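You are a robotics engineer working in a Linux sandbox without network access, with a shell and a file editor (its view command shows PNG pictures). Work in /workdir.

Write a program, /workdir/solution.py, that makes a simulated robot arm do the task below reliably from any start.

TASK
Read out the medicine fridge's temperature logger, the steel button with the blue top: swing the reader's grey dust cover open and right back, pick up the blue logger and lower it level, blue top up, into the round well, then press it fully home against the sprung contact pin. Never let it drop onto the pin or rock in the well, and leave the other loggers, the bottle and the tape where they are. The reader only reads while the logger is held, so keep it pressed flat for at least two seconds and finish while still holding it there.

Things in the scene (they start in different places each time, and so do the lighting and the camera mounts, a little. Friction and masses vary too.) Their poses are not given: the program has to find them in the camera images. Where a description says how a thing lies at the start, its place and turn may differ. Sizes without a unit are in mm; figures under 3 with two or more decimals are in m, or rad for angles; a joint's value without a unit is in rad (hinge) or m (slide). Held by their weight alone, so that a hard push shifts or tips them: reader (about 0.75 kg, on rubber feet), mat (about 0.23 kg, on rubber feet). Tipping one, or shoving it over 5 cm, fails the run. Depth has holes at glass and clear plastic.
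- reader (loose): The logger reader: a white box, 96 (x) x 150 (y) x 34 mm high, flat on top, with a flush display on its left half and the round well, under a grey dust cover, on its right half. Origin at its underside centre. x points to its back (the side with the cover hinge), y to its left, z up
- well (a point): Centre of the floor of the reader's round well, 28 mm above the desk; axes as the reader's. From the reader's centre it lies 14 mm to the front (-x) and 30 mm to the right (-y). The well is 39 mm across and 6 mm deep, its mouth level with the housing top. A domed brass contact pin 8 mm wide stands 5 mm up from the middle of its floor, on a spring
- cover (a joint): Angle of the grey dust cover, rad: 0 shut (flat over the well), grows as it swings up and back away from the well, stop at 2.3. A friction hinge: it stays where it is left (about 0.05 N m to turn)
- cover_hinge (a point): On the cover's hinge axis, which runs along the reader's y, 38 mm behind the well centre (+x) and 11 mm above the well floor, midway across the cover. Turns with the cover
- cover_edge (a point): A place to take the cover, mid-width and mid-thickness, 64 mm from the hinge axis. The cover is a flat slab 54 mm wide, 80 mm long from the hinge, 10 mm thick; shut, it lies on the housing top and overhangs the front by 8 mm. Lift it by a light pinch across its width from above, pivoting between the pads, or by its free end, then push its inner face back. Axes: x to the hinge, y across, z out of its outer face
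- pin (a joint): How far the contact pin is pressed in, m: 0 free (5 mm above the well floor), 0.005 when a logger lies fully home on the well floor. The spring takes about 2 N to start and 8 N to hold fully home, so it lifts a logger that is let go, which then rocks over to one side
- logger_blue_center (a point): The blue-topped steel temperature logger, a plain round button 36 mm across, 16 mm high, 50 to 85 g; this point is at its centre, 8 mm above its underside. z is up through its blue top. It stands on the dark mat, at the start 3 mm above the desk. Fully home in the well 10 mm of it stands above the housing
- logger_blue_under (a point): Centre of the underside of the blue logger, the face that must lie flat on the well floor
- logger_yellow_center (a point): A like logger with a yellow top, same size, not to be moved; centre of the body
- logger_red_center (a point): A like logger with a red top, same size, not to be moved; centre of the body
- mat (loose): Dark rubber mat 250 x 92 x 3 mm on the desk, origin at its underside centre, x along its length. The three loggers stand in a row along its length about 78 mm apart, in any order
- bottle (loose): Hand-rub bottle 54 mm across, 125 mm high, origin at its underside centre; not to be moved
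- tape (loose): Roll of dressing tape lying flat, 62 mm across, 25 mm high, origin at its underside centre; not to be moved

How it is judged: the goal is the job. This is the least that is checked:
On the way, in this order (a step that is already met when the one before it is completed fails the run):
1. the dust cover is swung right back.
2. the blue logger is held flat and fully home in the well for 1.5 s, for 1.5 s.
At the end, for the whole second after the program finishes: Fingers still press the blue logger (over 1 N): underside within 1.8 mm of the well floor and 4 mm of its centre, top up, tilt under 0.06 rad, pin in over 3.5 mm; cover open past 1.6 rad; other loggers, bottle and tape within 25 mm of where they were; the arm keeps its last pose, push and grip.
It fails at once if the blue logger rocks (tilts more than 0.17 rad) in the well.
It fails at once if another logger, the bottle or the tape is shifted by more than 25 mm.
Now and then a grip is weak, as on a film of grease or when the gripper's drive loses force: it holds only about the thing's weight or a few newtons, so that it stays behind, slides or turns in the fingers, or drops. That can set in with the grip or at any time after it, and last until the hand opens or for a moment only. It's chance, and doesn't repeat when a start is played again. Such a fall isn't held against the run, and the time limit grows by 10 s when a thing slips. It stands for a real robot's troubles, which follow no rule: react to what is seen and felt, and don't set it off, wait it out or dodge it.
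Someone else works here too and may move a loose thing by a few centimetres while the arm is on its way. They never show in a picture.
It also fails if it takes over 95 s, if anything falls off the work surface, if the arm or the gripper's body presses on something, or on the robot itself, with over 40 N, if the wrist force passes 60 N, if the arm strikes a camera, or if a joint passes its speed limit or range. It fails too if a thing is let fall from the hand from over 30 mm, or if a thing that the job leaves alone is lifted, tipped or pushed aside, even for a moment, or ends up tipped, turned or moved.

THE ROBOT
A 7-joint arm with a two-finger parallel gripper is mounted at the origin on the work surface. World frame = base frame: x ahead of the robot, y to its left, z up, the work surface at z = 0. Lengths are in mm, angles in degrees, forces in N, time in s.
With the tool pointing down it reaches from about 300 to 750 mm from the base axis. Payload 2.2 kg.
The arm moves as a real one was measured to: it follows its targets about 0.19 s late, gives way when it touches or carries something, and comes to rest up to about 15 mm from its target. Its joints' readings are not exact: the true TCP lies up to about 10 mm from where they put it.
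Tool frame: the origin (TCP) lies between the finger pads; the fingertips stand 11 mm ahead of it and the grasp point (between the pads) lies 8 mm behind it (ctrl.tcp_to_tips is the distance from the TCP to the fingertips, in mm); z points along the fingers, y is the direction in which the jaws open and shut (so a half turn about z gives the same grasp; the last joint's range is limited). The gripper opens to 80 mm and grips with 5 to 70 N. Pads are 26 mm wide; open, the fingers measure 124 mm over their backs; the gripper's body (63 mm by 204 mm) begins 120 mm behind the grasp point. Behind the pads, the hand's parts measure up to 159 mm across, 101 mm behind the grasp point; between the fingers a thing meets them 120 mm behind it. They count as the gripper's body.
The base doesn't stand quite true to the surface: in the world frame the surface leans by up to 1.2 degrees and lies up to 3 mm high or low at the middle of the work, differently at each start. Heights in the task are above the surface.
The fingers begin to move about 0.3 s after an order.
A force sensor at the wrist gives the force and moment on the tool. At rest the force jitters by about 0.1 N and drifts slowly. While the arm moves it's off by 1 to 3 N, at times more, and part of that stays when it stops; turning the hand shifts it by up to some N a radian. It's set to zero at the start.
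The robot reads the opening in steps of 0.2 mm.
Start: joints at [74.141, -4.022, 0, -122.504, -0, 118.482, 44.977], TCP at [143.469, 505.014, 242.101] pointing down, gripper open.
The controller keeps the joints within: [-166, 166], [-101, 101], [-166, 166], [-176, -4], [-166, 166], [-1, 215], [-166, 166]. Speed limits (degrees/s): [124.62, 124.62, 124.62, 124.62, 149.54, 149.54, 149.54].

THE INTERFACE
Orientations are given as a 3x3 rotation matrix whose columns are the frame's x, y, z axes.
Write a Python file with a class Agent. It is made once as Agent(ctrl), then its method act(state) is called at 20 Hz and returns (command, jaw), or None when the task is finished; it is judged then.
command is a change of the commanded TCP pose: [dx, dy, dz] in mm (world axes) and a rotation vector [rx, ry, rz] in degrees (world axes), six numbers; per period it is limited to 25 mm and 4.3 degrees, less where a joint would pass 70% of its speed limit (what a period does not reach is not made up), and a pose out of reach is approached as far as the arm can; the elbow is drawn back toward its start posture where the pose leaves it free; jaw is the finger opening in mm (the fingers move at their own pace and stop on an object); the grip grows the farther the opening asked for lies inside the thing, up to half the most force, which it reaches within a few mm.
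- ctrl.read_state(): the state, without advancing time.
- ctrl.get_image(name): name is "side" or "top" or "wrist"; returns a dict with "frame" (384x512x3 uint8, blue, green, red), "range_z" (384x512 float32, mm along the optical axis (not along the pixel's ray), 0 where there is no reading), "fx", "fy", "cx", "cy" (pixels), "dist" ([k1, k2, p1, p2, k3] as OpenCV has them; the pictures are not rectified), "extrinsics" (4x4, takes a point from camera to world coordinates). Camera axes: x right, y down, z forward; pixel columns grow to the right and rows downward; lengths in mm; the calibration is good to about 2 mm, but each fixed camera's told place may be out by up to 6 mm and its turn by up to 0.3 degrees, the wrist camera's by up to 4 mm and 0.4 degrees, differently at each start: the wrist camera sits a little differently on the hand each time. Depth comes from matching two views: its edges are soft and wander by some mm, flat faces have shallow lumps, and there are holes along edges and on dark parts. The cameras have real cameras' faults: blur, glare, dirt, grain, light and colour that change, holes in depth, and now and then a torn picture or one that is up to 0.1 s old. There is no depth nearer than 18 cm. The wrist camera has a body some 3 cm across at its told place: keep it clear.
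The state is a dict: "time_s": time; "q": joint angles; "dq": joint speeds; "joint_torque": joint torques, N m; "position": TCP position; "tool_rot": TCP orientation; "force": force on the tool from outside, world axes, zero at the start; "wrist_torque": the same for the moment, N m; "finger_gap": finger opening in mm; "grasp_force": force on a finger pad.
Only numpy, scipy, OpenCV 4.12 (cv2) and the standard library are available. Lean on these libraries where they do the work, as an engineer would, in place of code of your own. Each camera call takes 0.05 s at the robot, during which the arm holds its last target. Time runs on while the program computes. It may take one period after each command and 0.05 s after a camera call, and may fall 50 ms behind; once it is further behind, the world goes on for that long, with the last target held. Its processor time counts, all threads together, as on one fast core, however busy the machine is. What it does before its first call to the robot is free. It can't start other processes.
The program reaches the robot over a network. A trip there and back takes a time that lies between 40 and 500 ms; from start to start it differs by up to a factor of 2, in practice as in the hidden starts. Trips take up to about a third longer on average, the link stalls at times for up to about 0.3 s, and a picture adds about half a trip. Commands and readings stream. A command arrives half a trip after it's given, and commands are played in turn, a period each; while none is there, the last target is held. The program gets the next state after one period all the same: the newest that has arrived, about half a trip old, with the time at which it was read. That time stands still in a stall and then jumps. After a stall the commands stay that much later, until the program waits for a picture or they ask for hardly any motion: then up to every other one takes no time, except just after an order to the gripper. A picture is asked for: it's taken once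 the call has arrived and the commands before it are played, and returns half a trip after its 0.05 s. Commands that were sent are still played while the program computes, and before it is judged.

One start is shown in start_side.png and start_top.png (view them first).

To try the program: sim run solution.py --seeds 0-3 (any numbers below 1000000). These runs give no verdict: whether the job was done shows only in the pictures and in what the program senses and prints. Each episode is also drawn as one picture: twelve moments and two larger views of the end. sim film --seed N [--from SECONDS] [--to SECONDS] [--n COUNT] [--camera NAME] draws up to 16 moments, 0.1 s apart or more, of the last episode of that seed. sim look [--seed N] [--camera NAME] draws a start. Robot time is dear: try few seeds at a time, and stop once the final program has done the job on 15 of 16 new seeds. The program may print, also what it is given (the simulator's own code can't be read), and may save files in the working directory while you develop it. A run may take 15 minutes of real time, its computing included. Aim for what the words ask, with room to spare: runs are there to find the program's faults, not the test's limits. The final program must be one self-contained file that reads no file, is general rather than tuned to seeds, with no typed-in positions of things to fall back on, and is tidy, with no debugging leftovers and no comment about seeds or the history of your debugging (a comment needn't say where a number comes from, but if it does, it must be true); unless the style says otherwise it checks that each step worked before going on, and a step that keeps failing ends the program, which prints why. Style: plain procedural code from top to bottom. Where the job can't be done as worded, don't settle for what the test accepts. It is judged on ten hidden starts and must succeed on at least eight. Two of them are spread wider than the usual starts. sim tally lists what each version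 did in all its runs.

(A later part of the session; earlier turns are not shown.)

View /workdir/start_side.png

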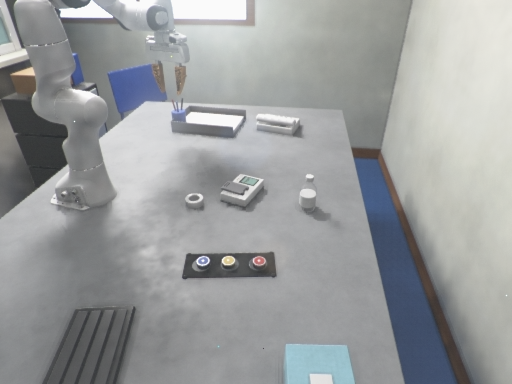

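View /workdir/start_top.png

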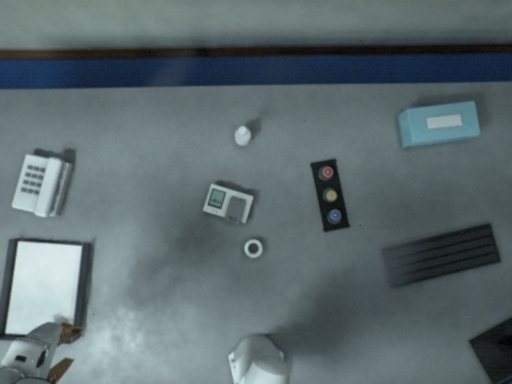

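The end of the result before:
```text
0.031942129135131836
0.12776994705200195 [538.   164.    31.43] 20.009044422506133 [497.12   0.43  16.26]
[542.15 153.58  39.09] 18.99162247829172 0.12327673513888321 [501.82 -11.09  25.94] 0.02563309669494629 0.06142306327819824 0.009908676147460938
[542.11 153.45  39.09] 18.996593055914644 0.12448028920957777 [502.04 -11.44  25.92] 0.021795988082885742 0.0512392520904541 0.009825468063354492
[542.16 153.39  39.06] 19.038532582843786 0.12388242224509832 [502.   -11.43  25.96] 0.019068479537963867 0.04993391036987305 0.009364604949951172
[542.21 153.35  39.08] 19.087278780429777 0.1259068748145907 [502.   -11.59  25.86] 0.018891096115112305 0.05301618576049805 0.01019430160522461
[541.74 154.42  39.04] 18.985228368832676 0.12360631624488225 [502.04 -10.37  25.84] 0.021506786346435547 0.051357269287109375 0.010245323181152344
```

```bash
cd /workdir; cat > dev/go.sh <<'EOF'
cd /workdir; cat solution.py dev/tail.py > dev/logged.py; sim run dev/logged.py --seeds $1
EOF
cat > dev/pl.py <<'EOF'
import sys,pickle,glob,numpy as np,cv2
from kin import *; from plot import plot
fn=sys.argv[1] if sys.argv[1]!='-' else sorted(glob.glob('data/r_*'))[-1]
log,imgs=pickle.load(open(fn,'rb'));a,b=map(float,sys.argv[2:4])
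log=[l for l in log if a<=l[0]['time_s']<=b];g=lambda k:np.array([l[0][k] for l in log]);h=lambda k:np.array([l[k] for l in log])
t=g('time_s');P=g('position');F=g('force')
Rr=np.array([np.degrees(Rot.from_matrix(l[0]['tool_rot']@l[2].T).as_rotvec()) for l in log])
plot([('pos-goal',t,P-h(1),(-6,6)),('z',t,np.c_[P[:,2],h(1)[:,2]]),('trim',t,h(5)[:,:3]),('rot',t,Rr,(-1.5,1.5)),('F',t,F-F[0]),('gap,grasp',t,np.c_[g('finger_gap'),g('grasp_force'),h(3)])],'m.png',H=200)
EOF
sh dev/go.sh 1
```

```text
seed 1: ran (27.08 s, 0.73 s of it while the program computed)
  peaks (forces smoothed over 0.04 s; joint_speed as a share of its limit): {'wrist_N': 3.09, 'joint_speed': 0.25}
  printed:
      5.5 cover at 0.12 rad
     22.1 cover at 2.17 rad
     24.4 stopped: the wrist camera does not find the reader and its cover
     24.4 /workdir/data/r_17992245841.pkl
seed 1 drawn, picture: /workdir/pics/film_3_1.png
1 run
```

```bash
cd /workdir; python3 dev/pl.py - 3 25; cat > dev/im.py <<'EOF'
import sys,pickle,glob;sys.path.insert(0,'/workdir')
from solution import *
fn=sys.argv[1] if sys.argv[1]!='-' else sorted(glob.glob('data/r_*'))[-1]
log,imgs=pickle.load(open(fn,'rb'));print([(i,n,round(st['time_s'],1)) for i,(n,im,st) in enumerate(imgs)])
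out=[]
for k in map(int,sys.argv[2:]):
    v=make_view(imgs[k][1]);c=cv2.applyColorMap(np.uint8(np.clip(np.nan_to_num(v.height)/110,0,1)*255),cv2.COLORMAP_TURBO);c[np.isnan(v.height)]=0
    out.append(np.vstack([v.image,c]))
if out: cv2.imwrite('m2.png',np.hstack(out))
EOF
python3 dev/im.py - 4 5 6
```

View /workdir/m.png

View /workdir/m2.png

```text
[(0, 'wrist', 0.2), (1, 'top', 0.4), (2, 'top', 0.8), (3, 'wrist', 5.8), (4, 'wrist', 7.8), (5, 'wrist', 22.4), (6, 'wrist', 24.7), (7, 'wrist', 25.0), (8, 'wrist', 25.3), (9, 'wrist', 25.6)]
```

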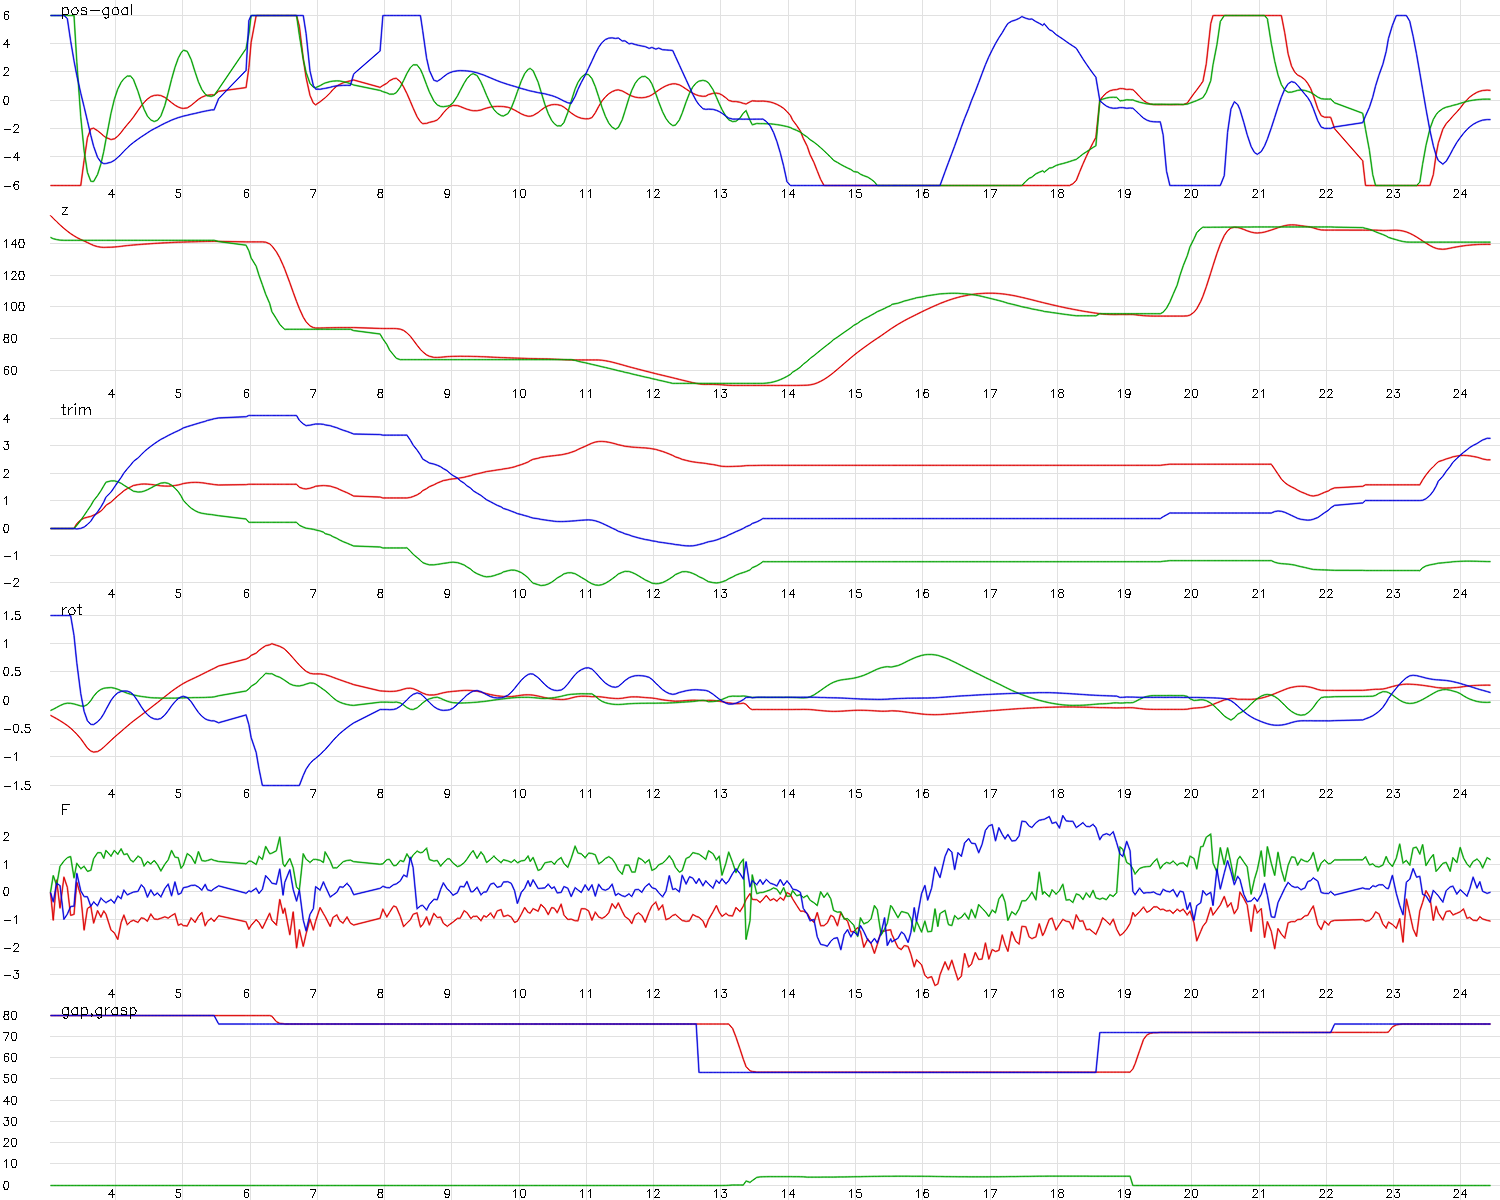

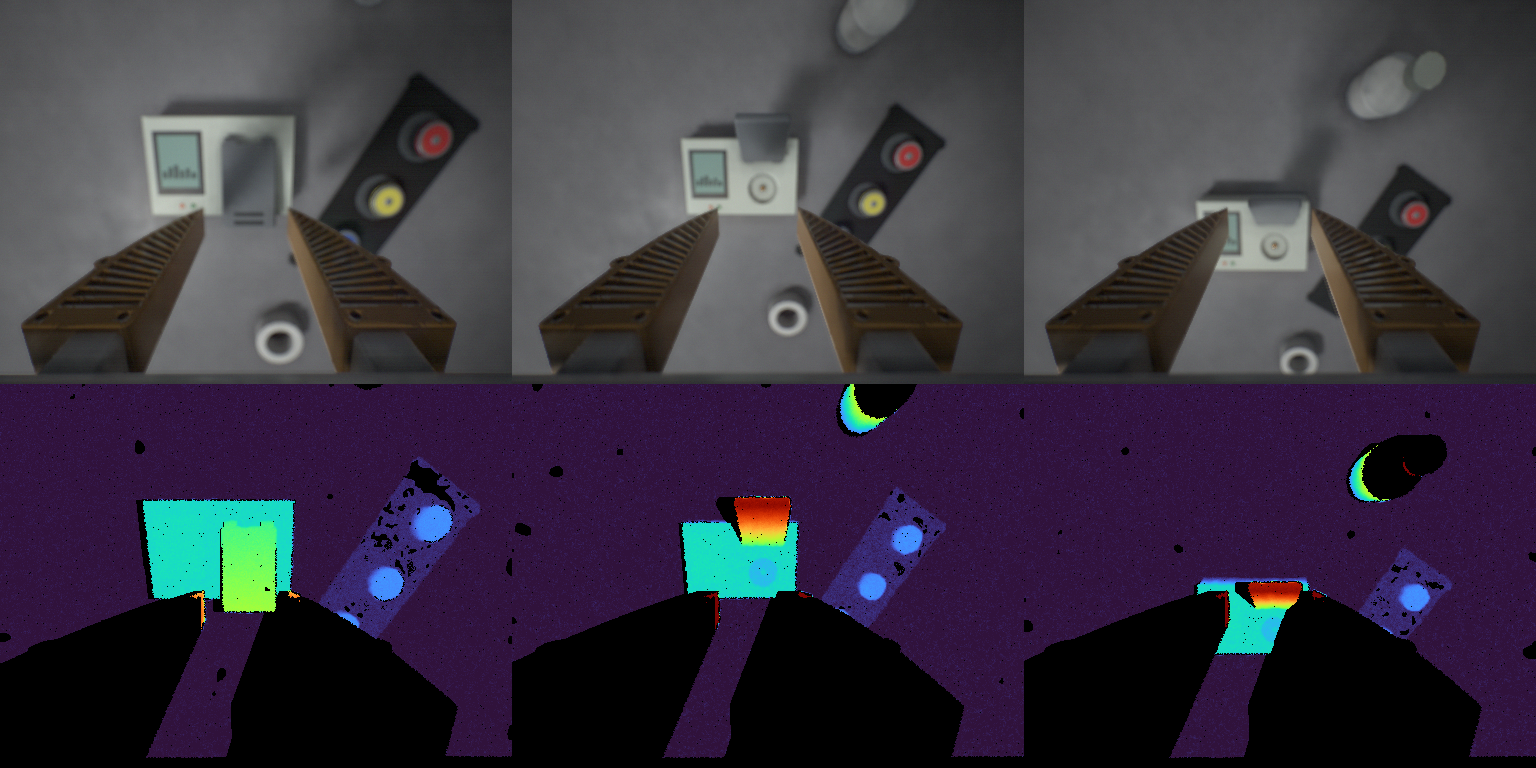

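```bash
cd /workdir; python3 - <<'EOF'
s=open('dev/armsim.py').read()
s=s.replace("q0=s.qc;s.qc=ik(s.qc,s.p,s.R,2)","q0=s.qc;Jn=jac(q0,fk(q0)[0]);s.qc=ik(q0+.02*(np.eye(7)-np.linalg.pinv(Jn)@Jn)@(np.array([74.1,-4,0,-122.5,0,118.5,45])-q0),s.p,s.R,2)")
open('dev/armsim.py','w').write(s)
s=open('solution.py').read()
s=s.replace("SIDEWAYS_SLACK = 1.7\n","SIDEWAYS_SLACK = 1.5\nSG=0.5\nKI=0.9\nKS=0.4\nEPS=0.002\n")
s=s.replace("offset[:3] += SIDEWAYS_SLACK * sideways * np.clip(wanted[:3] @ sideways, -1, 1)","offset[:3] += sideways * np.clip(SG * wanted[:3] @ sideways, -SIDEWAYS_SLACK, SIDEWAYS_SLACK)")
s=s.replace("/ 0.002, -1","/ EPS, -1")
s=s.replace("        arm.trim += 0.9 * PERIOD * arm.trimming * error\n","        sw=np.cross(UP,arm.goal);sw/=np.linalg.norm(sw);error[:3]+=KS/KI*sw*(sw@error[:3])\n        arm.trim += KI * PERIOD * arm.trimming * error\n")
open('dev/soltune.py','w').write(s)
EOF
cat > dev/t3.py <<'EOF'
from armsim import *; from plot import plot
import soltune as S
class C:
    tcp_to_tips=11
    def get_image(s,n): return dict(extrinsics=np.eye(4))
def run(case,par):
    c,dy,delay,fs,seed=case;S.SG,S.SIDEWAYS_SLACK,S.KI,S.KS,S.EPS=par
    c=np.array(c,float);sim=Sim(c+[30,dy,0],np.diag([1.,-1,-1]),delay,fs,seed);arm=S.make_arm(C(),sim.state());E=[];M=[]
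    def script():
        yield from S.wait(arm,2)
        yield from S.move(arm,c)
        yield from S.settle(arm,1.5);M.append(len(E))
        yield from S.wait(arm,.3)
        yield from S.move(arm,c+np.random.default_rng(seed).uniform(-2,2,3))
        yield from S.settle(arm,.7,2);M.append(len(E))
        for k in range(50):
            arm.goal=arm.goal-[0,0,.25];yield from S.tick(arm)
        M.append(len(E))
    g=script();cmd=next(g)
    try:
        while 1: sim.step(cmd[0]);st=sim.state();E.append(st['position']-arm.goal);cmd=g.send(st)
    except StopIteration: pass
    return np.array(E),M
cases=[([430,0,70],200,2,1,0),([580,100,70],-250,3,1.15,1),([480,-200,70],300,4,.87,2),([520,0,70],-120,5,1,3),([520,150,70],-30,3,1,4),([560,-100,70],150,4,1,5),([460,100,70],-150,3,1,6),([500,-50,70],10,4,1,7)]
def score(par):
    r=[run(c,par) for c in cases]
    return par,np.round([np.linalg.norm(E[-15:,:2],axis=1).max() for E,M in r],1),round(np.mean([np.linalg.norm(E[-15:,:2],axis=1).max() for E,M in r]),2),round(np.mean([M[1] for E,M in r])*.05,1)
if __name__=='__main__':
    from multiprocessing import Pool
    G=[(1.7,1.7,.9,0,.002)]+[(sg,1.5,ki,ks,eps) for sg in(0,.3,.6) for ki,ks in((.9,0),(.9,.6),(1.3,0),(1.3,.6)) for eps in (.001,.002)]
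    for r in Pool(4).imap(score,G): print(*r)
EOF
cd dev; OMP_NUM_THREADS=1 python3 t3.py
```

```text
(1.7, 1.7, 0.9, 0, 0.002) [1.1 0.3 1.3 0.8 0.4 0.9 0.9 0.5] 0.79 8.1
(0, 1.5, 0.9, 0, 0.001) [1.7 0.5 0.7 0.2 0.2 0.4 0.4 0.2] 0.53 6.6
(0, 1.5, 0.9, 0, 0.002) [0.7 0.5 1.8 0.4 0.3 0.6 0.4 0.5] 0.63 6.9
(0, 1.5, 0.9, 0.6, 0.001) [0.8 0.5 0.5 0.8 0.2 0.5 0.4 0.2] 0.49 6.6
(0, 1.5, 0.9, 0.6, 0.002) [0.3 0.4 1.2 0.9 0.3 0.4 0.3 0.4] 0.53 6.7
(0, 1.5, 1.3, 0, 0.001) [1.  0.1 0.4 0.3 0.4 0.7 0.7 0.3] 0.49 6.6
(0, 1.5, 1.3, 0, 0.002) [0.3 0.2 0.9 0.3 0.2 0.8 1.1 0.3] 0.51 6.8
(0, 1.5, 1.3, 0.6, 0.001) [1.  0.1 0.7 1.1 0.4 0.6 0.7 0.3] 0.62 6.7
(0, 1.5, 1.3, 0.6, 0.002) [0.3 0.2 0.9 1.9 0.2 0.7 0.9 0.2] 0.65 7.0
(0.3, 1.5, 0.9, 0, 0.001) [1.1 0.5 0.3 0.6 0.2 0.4 0.5 0.2] 0.46 6.8
(0.3, 1.5, 0.9, 0, 0.002) [0.6 0.3 1.1 0.6 0.3 0.5 0.4 0.1] 0.49 7.0
(0.3, 1.5, 0.9, 0.6, 0.001) [1.4 0.4 0.3 0.3 0.2 0.7 0.5 0.2] 0.49 6.7
(0.3, 1.5, 0.9, 0.6, 0.002) [0.4 0.3 0.9 1.2 0.2 0.5 0.5 0.2] 0.51 7.0
(0.3, 1.5, 1.3, 0, 0.001) [1.  0.2 0.3 0.2 0.4 0.5 0.7 0.3] 0.45 6.7
(0.3, 1.5, 1.3, 0, 0.002) [0.4 0.3 0.6 0.5 0.2 0.8 1.2 0.3] 0.54 6.8
(0.3, 1.5, 1.3, 0.6, 0.001) [1.2 0.2 0.4 0.2 0.4 0.7 0.7 0.3] 0.51 6.7
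(0.3, 1.5, 1.3, 0.6, 0.002) [0.3 0.2 1.1 1.4 0.2 0.5 1.  0.2] 0.63 6.8
(0.6, 1.5, 0.9, 0, 0.001) [0.7 0.4 0.2 0.4 0.3 0.5 0.4 0.4] 0.4 7.1
(0.6, 1.5, 0.9, 0, 0.002) [0.5 0.2 0.6 0.6 0.4 0.8 0.5 0.4] 0.52 7.6
(0.6, 1.5, 0.9, 0.6, 0.001) [0.6 0.6 0.2 0.5 0.2 0.7 0.4 0.4] 0.45 7.1
(0.6, 1.5, 0.9, 0.6, 0.002) [0.4 0.4 1.2 1.  0.3 0.8 0.5 0.4] 0.64 7.5
(0.6, 1.5, 1.3, 0, 0.001) [0.6 0.2 0.2 0.8 0.4 1.1 0.6 0.3] 0.54 7.2
(0.6, 1.5, 1.3, 0, 0.002) [0.4 0.3 0.6 0.6 0.2 1.1 1.  0.5] 0.58 7.5
(0.6, 1.5, 1.3, 0.6, 0.001) [0.5 0.2 0.3 0.8 0.3 0.7 0.8 0.5] 0.51 7.4
(0.6, 1.5, 1.3, 0.6, 0.002) [0.3 0.3 0.9 0.8 0.2 0.9 1.  0.5] 0.61 7.5
```

```bash
cd /workdir; python3 - <<'EOF'
s=open('solution.py').read()
s=s.replace("SIDEWAYS_SLACK = 1.7\n","")
s=s.replace("offset[:3] += SIDEWAYS_SLACK * sideways * np.clip(wanted[:3] @ sideways, -1, 1)","offset[:3] += sideways * np.clip(0.3 * wanted[:3] @ sideways, -1.5, 1.5)")
s=s.replace("/ 0.002, -1","/ 0.0015, -1").replace("0.9 * PERIOD * arm.trimming","1.1 * PERIOD * arm.trimming")
a=s.index("    end = COVER_STOP + 0.07");b=s.index("    arm.goal = np.array(arm.state[\"position\"])\n    yield from set_jaw(arm, COVER_WIDTH + 18)")
s=s[:a]+'''    arm.trimming[:3] = 0
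    rate, reached, drags = 0.0, angle, deque(maxlen=20)
    while reached < COVER_STOP + 0.02 and angle < COVER_STOP + 0.4:
        rate = min(rate + PERIOD, 0.6, max(0.08, 1.2 * (COVER_STOP + 0.05 - angle)))
        angle += rate * PERIOD
        arm.goal = centre + axes @ (COVER_PINCH_RADIUS * cover_direction(angle))
        yield from tick(arm)
        spoke = (arm.state["position"] - centre) @ axes
        reached = np.arctan2(spoke[2], -spoke[0])
        along = axes @ cover_direction(reached + np.pi / 2)
        load = force(arm, 3) - unloaded
        drags.append(-load @ along)
        at_stop = reached > COVER_STOP - 0.12 and len(drags) == 20 and drags[-1] > np.median(drags) + 1.0
        if at_stop or drags[-1] > 5.5:
            break
        centre += 2.5 * PERIOD * (load - along * (load @ along))
    print("swing", angle, reached, drags[-1], np.median(drags))
'''+s[b:]
s=s.replace("""to_world(reader, [pinch[0], pinch[1], tips_height + arm.tips]), tool_down(reader))
            yield from settle(arm, 3)""","""to_world(reader, [min(pinch[0], WELL[0]), pinch[1], tips_height + arm.tips]), tool_down(reader))
            yield from settle(arm, 3)""")
s=s.replace("""        normal, start = reader[:3, 2], max(pinch[2] + 3, 12)
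""","""        normal, start = reader[:3, 2], max(pinch[2] + 3, 12)
        if pinch[0] > WELL[0]:
            yield from move(arm, to_world(reader, [pinch[0], pinch[1], tips_height + arm.tips]))
""")
open('solution.py','w').write(s)
EOF
sh dev/go.sh 1;python3 dev/pl.py - 10 60
```

View /workdir/m.png

```text
seed 1: stopped at 48.55 s: the program stopped with an error, or used up its computing time (48.55 s, 0.55 s of it while the program computed)
  peaks (forces smoothed over 0.04 s; joint_speed as a share of its limit): {'wrist_N': 3.77, 'joint_speed': 0.25}
  printed:
    Traceback (most recent call last):
      File "/workdir/dev/logged.py", line 559, in act
        r = super().act(st); a = _D['arm']
      File "/workdir/dev/logged.py", line 533, in act
        return self.script.send(state)
               ~~~~~~~~~~~~~~~~^^^^^^^
      File "/workdir/dev/logged.py", line 520, in read_out_logger
        yield from seat_logger(arm, reader, grip)
      File "/workdir/dev/logged.py", line 488, in seat_logger
        under = grip + [0, 0, LOGGER_HEIGHT]
                ~~~~~^~~~~~~~~~~~~~~~~~~~~~~
    TypeError: unsupported operand type(s) for +: 'NoneType' and 'list'
      5.2 cover at 0.12 rad
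     18.5 swing 2.393099328543476 2.3221437995727454 2.3254440511714956 2.041387047727598
     22.1 cover at 2.17 rad
     32.0 swing 2.410855708968096 2.3223686055136916 3.132452206121347 3.1275402190451356
     35.6 cover at 2.31 rad
     47.8 the fingers closed without the logger
     48.4 /workdir/data/r_17992247233.pkl
seed 1 drawn, picture: /workdir/pics/film_4_1.png
1 run
```

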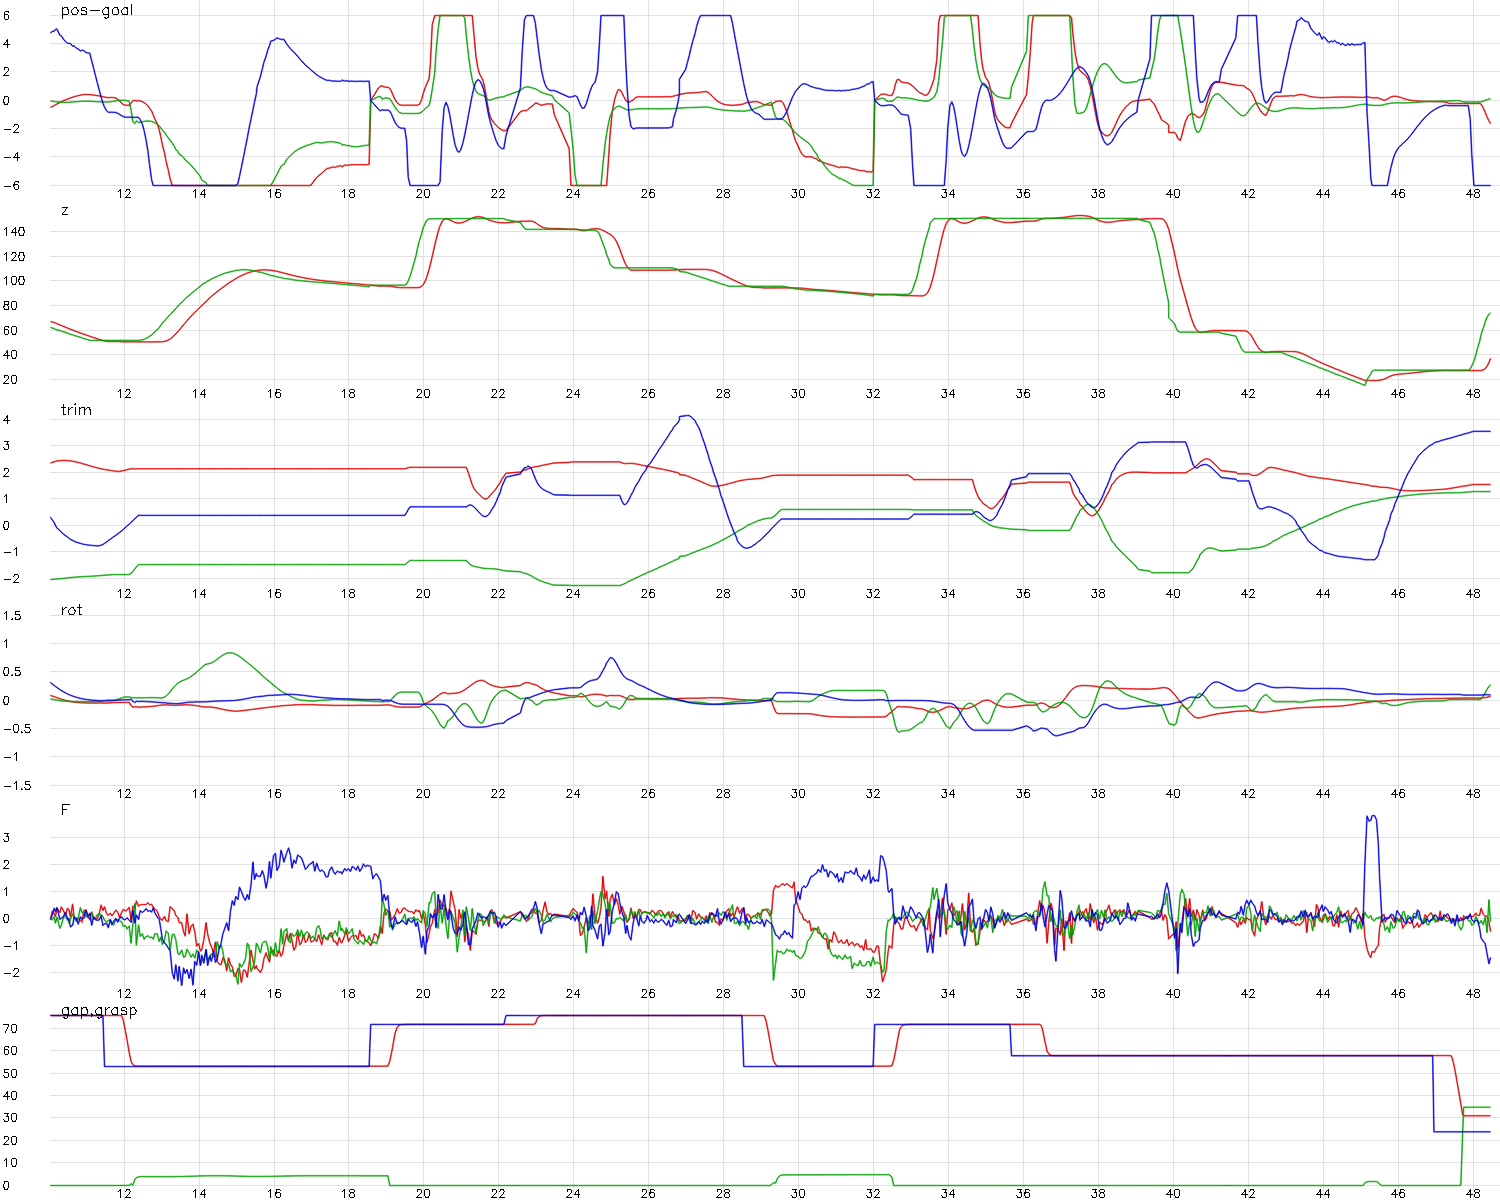

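```bash
cd /workdir; python3 - <<'EOF'
s=open('solution.py').read()
s=s.replace("""    while reached < COVER_STOP + 0.02 and angle < COVER_STOP + 0.4:
        rate = min(rate + PERIOD, 0.6, max(0.08, 1.2 * (COVER_STOP + 0.05 - angle)))
""","""    slow_from = COVER_STOP + 0.06 * (COVER_STOP - angle) + 0.05
    while angle < slow_from + 0.25:
        rate = min(rate + PERIOD, 0.6, max(0.1, 1.5 * (slow_from - angle)))
""")
s=s.replace("""abs(arm.state["finger_gap"] - LOGGER_WIDTH) > 4""","not holding(arm)").replace("LOGGER_WIDTH - 4\n","LOGGER_WIDTH - 10\n").replace("LOGGER_WIDTH - 12)","LOGGER_WIDTH - 18)")
open('solution.py','w').write(s)
EOF
sh dev/go.sh 1;python3 dev/pl.py - 14 60; python3 dev/im.py - 
```

View /workdir/m.png

```text
seed 1: ran (48.01 s, 0.57 s of it while the program computed)
  peaks (forces smoothed over 0.04 s; joint_speed as a share of its limit): {'wrist_N': 18.22, 'joint_speed': 0.27}
  printed:
      5.2 cover at 0.12 rad
     18.8 swing 2.5804815572953284 2.497584242320805 3.367966576166122 1.912257148861276
     22.5 cover at 2.31 rad
     34.4 grip [0.   0.   2.43] 8.455526223765416 31.008 35.00001087784767
     37.8 held [ 0.04 -3.01  2.43] [-0.01 -2.43  2.42] [ 0.08  0.73 -0.21]
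     41.2 [ 0.7 -0.5 -0.8] [ 0.1 -0.1  1.1]
     41.5 [ 0.8 -0.5 -0.9] [-0.5 -0.1  2. ]
     41.7 [ 0.6 -0.4 -1.9] [0.3 0.3 2.9]
     42.0 [ 0.1 -0.5 -3.2] [0.7 0.4 4.1]
     42.2 [-0.5 -0.5 -4.4] [0.9 0.2 5.7]
     42.5 [-1.2 -0.5 -5.7] [1.3 0.4 6.7]
     42.7 [-1.4 -0.5 -6. ] [0.7 0.5 8.7]
     43.0 [-1.5 -0.5 -6. ] [1.3 0.5 9.8]
     43.2 [-1.6 -0.5 -6.1] [ 1.6  0.9 11.3]
     43.5 [-1.7 -0.5 -6.2] [ 2.3  1.  12.5]
     43.7 [-1.8 -0.5 -6.3] [ 2.9  1.1 13.6]
     44.0 [-1.8 -0.5 -6.3] [ 3.   1.2 14.3]
     44.2 [-1.8 -0.5 -6.3] [ 2.7  1.1 15. ]
     44.5 [-1.8 -0.5 -6.3] [ 2.1  1.2 15.7]
     44.7 [-1.7 -0.5 -6.3] [ 1.7  0.9 16.2]
     45.0 [-1.7 -0.5 -6.4] [ 1.4  0.9 17. ]
     45.2 [-1.7 -0.5 -6.4] [ 0.9  0.7 17.7]
     45.5 [-1.7 -0.5 -6.4] [ 0.7  0.8 18.3]
     45.7 [-1.7 -0.5 -6.4] [ 0.3  0.7 18.3]
     46.0 [-1.7 -0.5 -6.4] [ 0.2  0.8 18.6]
     46.2 [-0.12 -2.54  2.43]
     46.2 /workdir/data/r_17992247787.pkl
seed 1 drawn, picture: /workdir/pics/film_5_1.png
1 run
[(0, 'wrist', 0.2), (1, 'top', 0.4), (2, 'top', 0.8), (3, 'wrist', 5.6), (4, 'wrist', 8.2), (5, 'wrist', 22.8), (6, 'wrist', 26.1), (7, 'wrist', 28.3), (8, 'wrist', 34.7), (9, 'wrist', 38.1), (10, 'wrist', 46.5)]
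```

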